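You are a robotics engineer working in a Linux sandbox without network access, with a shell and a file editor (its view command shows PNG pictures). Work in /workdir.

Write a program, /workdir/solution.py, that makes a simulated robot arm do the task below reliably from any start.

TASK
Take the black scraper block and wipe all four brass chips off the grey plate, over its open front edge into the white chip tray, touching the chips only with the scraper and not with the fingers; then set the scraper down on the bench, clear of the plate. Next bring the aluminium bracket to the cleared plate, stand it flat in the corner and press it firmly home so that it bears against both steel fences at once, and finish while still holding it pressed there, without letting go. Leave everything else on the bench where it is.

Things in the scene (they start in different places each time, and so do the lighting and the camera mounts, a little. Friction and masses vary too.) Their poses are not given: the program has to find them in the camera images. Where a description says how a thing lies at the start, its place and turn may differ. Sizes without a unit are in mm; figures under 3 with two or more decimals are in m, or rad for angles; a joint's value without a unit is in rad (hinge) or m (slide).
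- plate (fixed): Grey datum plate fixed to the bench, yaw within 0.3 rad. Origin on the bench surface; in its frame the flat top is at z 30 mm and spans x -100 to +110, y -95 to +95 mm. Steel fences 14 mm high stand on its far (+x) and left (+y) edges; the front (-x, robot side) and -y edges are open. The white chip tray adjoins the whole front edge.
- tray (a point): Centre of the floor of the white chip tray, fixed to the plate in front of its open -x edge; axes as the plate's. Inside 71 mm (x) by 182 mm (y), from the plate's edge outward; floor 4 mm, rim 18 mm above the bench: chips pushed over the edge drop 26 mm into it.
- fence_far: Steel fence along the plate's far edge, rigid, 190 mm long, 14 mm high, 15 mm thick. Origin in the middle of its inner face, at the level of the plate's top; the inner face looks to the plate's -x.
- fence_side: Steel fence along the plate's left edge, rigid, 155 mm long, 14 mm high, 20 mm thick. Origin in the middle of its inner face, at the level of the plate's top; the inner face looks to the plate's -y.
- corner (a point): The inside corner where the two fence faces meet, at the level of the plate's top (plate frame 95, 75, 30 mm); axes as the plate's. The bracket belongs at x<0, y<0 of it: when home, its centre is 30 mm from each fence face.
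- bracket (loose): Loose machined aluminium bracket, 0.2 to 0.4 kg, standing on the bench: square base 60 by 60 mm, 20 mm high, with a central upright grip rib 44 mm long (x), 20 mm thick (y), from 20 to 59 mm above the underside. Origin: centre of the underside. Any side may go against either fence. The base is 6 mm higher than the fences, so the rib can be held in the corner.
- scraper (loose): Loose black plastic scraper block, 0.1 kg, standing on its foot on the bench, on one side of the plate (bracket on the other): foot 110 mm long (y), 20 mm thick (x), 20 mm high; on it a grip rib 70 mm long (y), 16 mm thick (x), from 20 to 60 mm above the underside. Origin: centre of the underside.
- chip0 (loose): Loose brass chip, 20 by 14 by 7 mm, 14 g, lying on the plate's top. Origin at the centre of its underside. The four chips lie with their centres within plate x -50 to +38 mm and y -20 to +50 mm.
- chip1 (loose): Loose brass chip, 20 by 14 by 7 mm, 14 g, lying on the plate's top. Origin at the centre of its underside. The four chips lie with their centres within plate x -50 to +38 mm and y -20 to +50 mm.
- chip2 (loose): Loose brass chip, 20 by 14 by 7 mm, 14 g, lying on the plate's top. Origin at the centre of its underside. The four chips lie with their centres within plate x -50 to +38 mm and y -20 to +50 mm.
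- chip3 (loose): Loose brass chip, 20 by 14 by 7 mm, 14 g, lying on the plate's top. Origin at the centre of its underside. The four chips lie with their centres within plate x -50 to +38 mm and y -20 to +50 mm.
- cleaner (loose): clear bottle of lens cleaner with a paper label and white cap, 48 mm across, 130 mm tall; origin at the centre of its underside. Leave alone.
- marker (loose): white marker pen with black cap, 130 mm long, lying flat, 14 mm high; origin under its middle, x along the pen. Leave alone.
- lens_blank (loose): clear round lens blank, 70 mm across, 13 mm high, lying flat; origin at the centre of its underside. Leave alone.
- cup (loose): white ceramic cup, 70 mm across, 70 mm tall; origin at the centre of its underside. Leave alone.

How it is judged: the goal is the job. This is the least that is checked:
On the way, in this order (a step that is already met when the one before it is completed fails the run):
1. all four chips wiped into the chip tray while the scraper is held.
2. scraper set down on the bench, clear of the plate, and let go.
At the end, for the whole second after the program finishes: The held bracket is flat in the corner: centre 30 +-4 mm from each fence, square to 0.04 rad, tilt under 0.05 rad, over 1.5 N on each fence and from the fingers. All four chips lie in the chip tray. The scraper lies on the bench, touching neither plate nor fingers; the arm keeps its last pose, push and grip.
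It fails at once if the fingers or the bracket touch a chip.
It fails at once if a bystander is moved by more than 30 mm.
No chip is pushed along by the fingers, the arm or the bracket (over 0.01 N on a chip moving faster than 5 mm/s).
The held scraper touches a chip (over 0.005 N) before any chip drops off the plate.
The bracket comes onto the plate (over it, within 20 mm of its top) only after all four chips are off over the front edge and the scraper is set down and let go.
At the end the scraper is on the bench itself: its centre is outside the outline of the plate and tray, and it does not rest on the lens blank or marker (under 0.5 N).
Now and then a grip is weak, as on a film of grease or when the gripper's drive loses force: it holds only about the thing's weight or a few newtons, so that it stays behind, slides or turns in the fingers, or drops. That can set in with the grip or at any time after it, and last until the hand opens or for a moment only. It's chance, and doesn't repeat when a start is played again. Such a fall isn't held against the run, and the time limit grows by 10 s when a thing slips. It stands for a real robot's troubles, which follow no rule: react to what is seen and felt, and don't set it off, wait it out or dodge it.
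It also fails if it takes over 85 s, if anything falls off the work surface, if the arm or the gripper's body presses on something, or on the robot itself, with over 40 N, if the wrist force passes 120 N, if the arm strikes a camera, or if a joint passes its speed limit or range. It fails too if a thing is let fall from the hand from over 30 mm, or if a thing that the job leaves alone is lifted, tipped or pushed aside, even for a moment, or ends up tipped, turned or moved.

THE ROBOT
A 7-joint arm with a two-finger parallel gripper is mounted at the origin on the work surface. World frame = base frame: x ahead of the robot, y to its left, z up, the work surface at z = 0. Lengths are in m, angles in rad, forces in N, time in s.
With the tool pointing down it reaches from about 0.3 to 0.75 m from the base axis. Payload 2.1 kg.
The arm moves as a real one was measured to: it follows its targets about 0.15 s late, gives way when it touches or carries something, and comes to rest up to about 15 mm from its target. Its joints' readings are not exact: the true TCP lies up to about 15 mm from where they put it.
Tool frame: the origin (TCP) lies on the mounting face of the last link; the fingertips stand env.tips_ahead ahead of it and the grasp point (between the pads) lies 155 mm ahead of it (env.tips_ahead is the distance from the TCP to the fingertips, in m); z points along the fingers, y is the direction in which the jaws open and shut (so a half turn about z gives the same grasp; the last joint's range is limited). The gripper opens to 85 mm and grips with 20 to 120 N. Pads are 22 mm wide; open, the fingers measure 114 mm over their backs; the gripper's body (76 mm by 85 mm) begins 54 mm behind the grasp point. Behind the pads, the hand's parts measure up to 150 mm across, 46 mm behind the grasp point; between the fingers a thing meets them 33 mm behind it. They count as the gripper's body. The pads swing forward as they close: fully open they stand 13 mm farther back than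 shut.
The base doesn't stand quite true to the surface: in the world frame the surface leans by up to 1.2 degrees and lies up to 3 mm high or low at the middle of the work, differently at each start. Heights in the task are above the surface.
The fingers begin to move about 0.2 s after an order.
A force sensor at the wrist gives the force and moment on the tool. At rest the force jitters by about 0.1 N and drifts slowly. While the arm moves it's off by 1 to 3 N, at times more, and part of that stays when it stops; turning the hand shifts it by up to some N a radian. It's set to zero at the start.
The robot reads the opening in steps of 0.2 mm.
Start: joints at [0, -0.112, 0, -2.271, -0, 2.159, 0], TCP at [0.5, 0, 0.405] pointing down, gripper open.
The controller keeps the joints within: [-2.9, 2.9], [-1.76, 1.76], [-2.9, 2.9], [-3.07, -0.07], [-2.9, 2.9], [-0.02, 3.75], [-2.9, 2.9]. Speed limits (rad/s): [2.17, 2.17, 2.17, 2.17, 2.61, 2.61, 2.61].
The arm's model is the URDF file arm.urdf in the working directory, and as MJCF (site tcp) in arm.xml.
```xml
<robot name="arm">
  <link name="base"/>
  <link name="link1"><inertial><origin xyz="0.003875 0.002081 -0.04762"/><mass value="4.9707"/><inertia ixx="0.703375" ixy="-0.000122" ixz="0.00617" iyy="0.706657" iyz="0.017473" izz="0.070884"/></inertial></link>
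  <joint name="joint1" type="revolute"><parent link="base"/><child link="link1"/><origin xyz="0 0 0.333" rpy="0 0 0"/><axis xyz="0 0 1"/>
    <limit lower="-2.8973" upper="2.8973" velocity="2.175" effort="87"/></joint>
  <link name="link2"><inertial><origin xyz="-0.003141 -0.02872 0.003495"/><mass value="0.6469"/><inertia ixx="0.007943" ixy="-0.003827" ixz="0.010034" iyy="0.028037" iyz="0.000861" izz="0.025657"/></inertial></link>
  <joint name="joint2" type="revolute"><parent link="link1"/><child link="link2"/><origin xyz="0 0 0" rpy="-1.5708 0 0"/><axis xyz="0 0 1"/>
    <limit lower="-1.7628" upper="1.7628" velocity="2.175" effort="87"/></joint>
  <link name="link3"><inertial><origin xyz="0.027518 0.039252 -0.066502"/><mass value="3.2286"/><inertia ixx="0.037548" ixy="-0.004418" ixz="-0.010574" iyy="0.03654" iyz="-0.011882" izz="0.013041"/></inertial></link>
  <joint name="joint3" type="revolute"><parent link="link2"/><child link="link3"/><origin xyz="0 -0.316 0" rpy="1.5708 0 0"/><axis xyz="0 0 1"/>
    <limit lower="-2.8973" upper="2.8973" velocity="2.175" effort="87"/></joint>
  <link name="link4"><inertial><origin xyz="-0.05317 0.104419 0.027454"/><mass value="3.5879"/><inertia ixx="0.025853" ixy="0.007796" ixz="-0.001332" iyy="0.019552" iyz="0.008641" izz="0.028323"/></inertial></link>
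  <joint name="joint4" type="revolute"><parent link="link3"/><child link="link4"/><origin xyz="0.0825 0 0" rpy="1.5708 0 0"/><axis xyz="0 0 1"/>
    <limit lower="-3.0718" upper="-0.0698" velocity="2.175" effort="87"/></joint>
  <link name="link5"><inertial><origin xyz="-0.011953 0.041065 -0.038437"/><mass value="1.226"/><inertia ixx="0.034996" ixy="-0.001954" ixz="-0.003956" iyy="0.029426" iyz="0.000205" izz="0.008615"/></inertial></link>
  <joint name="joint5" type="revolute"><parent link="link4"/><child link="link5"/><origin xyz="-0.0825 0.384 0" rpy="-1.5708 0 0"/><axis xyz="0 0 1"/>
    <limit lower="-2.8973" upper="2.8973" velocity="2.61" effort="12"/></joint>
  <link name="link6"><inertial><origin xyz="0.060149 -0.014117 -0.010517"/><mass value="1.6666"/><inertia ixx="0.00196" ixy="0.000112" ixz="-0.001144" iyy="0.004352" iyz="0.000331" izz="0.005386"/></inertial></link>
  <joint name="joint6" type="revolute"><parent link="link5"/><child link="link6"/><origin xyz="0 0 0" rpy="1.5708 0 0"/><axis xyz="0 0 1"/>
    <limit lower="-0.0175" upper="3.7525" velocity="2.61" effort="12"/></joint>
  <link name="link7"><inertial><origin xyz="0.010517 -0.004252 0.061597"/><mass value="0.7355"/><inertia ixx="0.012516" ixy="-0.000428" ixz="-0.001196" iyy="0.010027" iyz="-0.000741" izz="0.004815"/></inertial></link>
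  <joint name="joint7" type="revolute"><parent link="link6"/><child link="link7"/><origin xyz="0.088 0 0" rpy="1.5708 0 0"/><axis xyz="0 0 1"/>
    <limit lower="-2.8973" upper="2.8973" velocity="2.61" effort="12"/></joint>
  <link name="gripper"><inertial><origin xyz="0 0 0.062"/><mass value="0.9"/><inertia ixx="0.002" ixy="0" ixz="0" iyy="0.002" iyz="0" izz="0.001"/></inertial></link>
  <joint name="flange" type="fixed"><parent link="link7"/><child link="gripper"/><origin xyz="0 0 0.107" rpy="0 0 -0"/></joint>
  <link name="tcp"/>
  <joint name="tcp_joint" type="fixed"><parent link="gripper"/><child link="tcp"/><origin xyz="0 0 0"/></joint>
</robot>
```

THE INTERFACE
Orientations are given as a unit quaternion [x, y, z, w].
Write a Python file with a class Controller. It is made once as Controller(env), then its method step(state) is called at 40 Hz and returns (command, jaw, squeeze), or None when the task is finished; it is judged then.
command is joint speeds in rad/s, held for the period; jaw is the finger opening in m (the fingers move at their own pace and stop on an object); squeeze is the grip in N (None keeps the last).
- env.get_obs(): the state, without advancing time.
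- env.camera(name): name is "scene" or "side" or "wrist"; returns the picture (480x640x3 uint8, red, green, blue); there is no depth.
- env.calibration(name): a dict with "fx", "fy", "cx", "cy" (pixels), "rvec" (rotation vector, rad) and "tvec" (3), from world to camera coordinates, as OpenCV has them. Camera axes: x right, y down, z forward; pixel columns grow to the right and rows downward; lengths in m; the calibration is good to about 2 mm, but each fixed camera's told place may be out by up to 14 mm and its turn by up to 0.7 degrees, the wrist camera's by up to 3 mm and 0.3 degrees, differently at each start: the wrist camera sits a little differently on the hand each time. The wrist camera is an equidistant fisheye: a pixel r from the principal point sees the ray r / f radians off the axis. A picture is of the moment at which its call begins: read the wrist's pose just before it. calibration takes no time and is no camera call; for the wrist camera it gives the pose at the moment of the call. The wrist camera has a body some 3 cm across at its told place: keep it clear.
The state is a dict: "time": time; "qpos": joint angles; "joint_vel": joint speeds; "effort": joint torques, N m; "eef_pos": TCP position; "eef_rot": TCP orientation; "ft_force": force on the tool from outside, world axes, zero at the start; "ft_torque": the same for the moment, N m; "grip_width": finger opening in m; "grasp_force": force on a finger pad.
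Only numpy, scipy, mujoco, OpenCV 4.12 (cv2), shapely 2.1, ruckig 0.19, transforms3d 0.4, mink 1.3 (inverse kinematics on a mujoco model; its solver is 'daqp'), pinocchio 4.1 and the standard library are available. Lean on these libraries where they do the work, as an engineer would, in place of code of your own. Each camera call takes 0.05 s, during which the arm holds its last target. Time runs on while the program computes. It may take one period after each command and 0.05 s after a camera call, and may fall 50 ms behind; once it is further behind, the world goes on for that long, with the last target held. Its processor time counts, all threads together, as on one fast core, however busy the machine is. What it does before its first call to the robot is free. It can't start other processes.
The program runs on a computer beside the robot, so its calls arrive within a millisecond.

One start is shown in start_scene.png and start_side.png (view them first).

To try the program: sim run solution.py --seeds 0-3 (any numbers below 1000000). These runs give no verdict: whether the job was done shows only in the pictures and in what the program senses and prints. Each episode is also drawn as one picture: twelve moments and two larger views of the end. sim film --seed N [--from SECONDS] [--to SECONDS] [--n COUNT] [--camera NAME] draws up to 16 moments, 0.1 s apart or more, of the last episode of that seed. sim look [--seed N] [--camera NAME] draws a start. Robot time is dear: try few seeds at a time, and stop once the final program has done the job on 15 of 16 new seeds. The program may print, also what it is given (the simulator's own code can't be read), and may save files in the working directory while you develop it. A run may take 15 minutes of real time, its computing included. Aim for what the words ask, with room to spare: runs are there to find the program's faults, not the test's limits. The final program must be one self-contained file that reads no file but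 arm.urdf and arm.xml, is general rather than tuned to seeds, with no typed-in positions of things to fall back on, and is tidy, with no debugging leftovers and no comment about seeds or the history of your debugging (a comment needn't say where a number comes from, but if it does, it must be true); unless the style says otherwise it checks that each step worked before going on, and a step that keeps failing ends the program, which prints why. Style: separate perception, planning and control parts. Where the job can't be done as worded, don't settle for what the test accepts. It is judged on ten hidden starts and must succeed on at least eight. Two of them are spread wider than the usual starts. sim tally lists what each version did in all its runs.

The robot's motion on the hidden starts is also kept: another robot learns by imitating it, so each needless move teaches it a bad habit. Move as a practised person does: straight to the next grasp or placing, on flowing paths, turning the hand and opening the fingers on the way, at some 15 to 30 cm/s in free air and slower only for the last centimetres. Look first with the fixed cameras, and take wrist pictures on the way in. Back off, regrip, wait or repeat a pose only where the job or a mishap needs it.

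View /workdir/start_scene.png

View /workdir/start_side.png

```bash
cd /workdir; ls -la; cat arm.xml; sim --help; nproc; python -V
```

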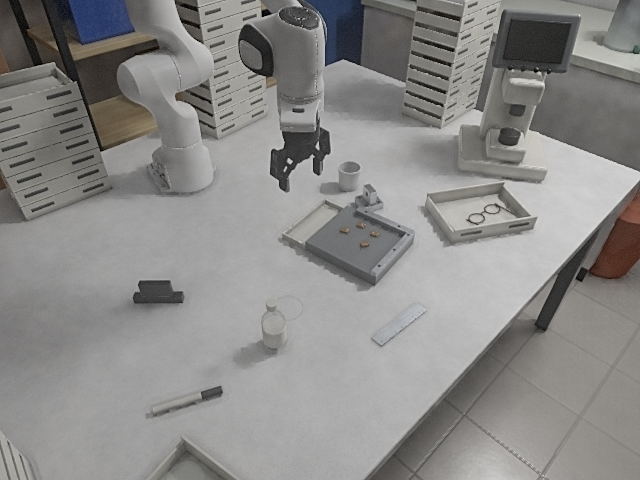

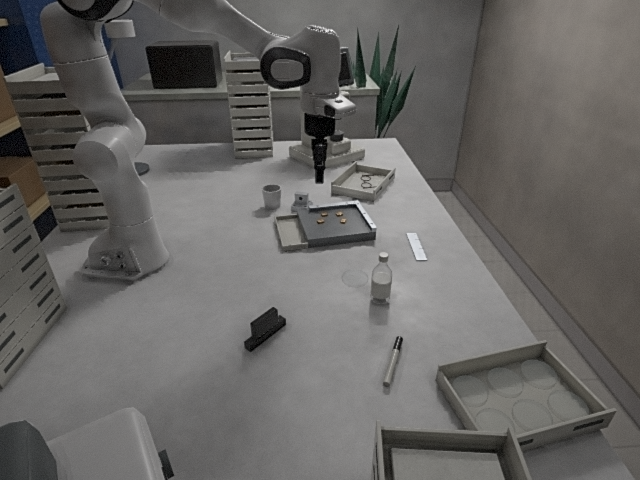

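```text
total 832
drwxr-xr-x  3 agent agent   4096 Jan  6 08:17 .
drwxr-xr-x 23 root  root    4096 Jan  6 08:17 ..
-rw-r--r--  1 agent agent   3558 Jan  1  1970 arm.urdf
-rw-r--r--  1 agent agent   2530 Jan  1  1970 arm.xml
drwxr-xr-x  2 agent agent   4096 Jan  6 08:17 pics
-rw-r--r--  1 agent agent 415713 Jan  1  1970 start_scene.png
-rw-r--r--  1 agent agent 411978 Jan  1  1970 start_side.png
<mujoco model="arm">
  <compiler angle="radian" eulerseq="XYZ"/>
  <worldbody>
    <body name="link1" pos="0 0 0.333" euler="0 0 0">
      <joint name="joint1" axis="0 0 1" range="-2.8973 2.8973" armature="0.135"/>
      <inertial pos="0.003875 0.002081 -0.04762" mass="4.9707" fullinertia="0.703375 0.706657 0.070884 -0.000122 0.00617 0.017473"/>
      <body name="link2" pos="0 0 0" euler="-1.5708 0 0">
        <joint name="joint2" axis="0 0 1" range="-1.7628 1.7628" armature="0.271"/>
        <inertial pos="-0.003141 -0.02872 0.003495" mass="0.6469" fullinertia="0.007943 0.028037 0.025657 -0.003827 0.010034 0.000861"/>
        <body name="link3" pos="0 -0.316 0" euler="1.5708 0 0">
          <joint name="joint3" axis="0 0 1" range="-2.8973 2.8973" armature="0.0984"/>
          <inertial pos="0.027518 0.039252 -0.066502" mass="3.2286" fullinertia="0.037548 0.03654 0.013041 -0.004418 -0.010574 -0.011882"/>
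          <body name="link4" pos="0.0825 0 0" euler="1.5708 0 0">
            <joint name="joint4" axis="0 0 1" range="-3.0718 -0.0698" armature="0.0771"/>
            <inertial pos="-0.05317 0.104419 0.027454" mass="3.5879" fullinertia="0.025853 0.019552 0.028323 0.007796 -0.001332 0.008641"/>
            <body name="link5" pos="-0.0825 0.384 0" euler="-1.5708 0 0">
              <joint name="joint5" axis="0 0 1" range="-2.8973 2.8973" armature="0.0378"/>
              <inertial pos="-0.011953 0.041065 -0.038437" mass="1.226" fullinertia="0.034996 0.029426 0.008615 -0.001954 -0.003956 0.000205"/>
              <body name="link6" pos="0 0 0" euler="1.5708 0 0">
                <joint name="joint6" axis="0 0 1" range="-0.0175 3.7525" armature="0.0402"/>
                <inertial pos="0.060149 -0.014117 -0.010517" mass="1.6666" fullinertia="0.00196 0.004352 0.005386 0.000112 -0.001144 0.000331"/>
                <body name="link7" pos="0.088 0 0" euler="1.5708 0 0">
                  <joint name="joint7" axis="0 0 1" range="-2.8973 2.8973" armature="0.0228"/>
                  <inertial pos="0.010517 -0.004252 0.061597" mass="0.7355" fullinertia="0.012516 0.010027 0.004815 -0.000428 -0.001196 -0.000741"/>
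                  <body name="gripper" pos="0 0 0.107" euler="0 0 -0">
                    <inertial pos="0 0 0.062" mass="0.9" diaginertia="0.002 0.002 0.001"/>
                    <site name="tcp" pos="0 0 0"/>
                  </body>
                </body>
              </body>
            </body>
          </body>
        </body>
      </body>
    </body>
  </worldbody>
</mujoco>usage: sim [-h] {run,look,film,tally} ...

positional arguments:
  {run,look,film,tally}

options:
  -h, --help            show this help message and exit
4
Python 3.13.15
```

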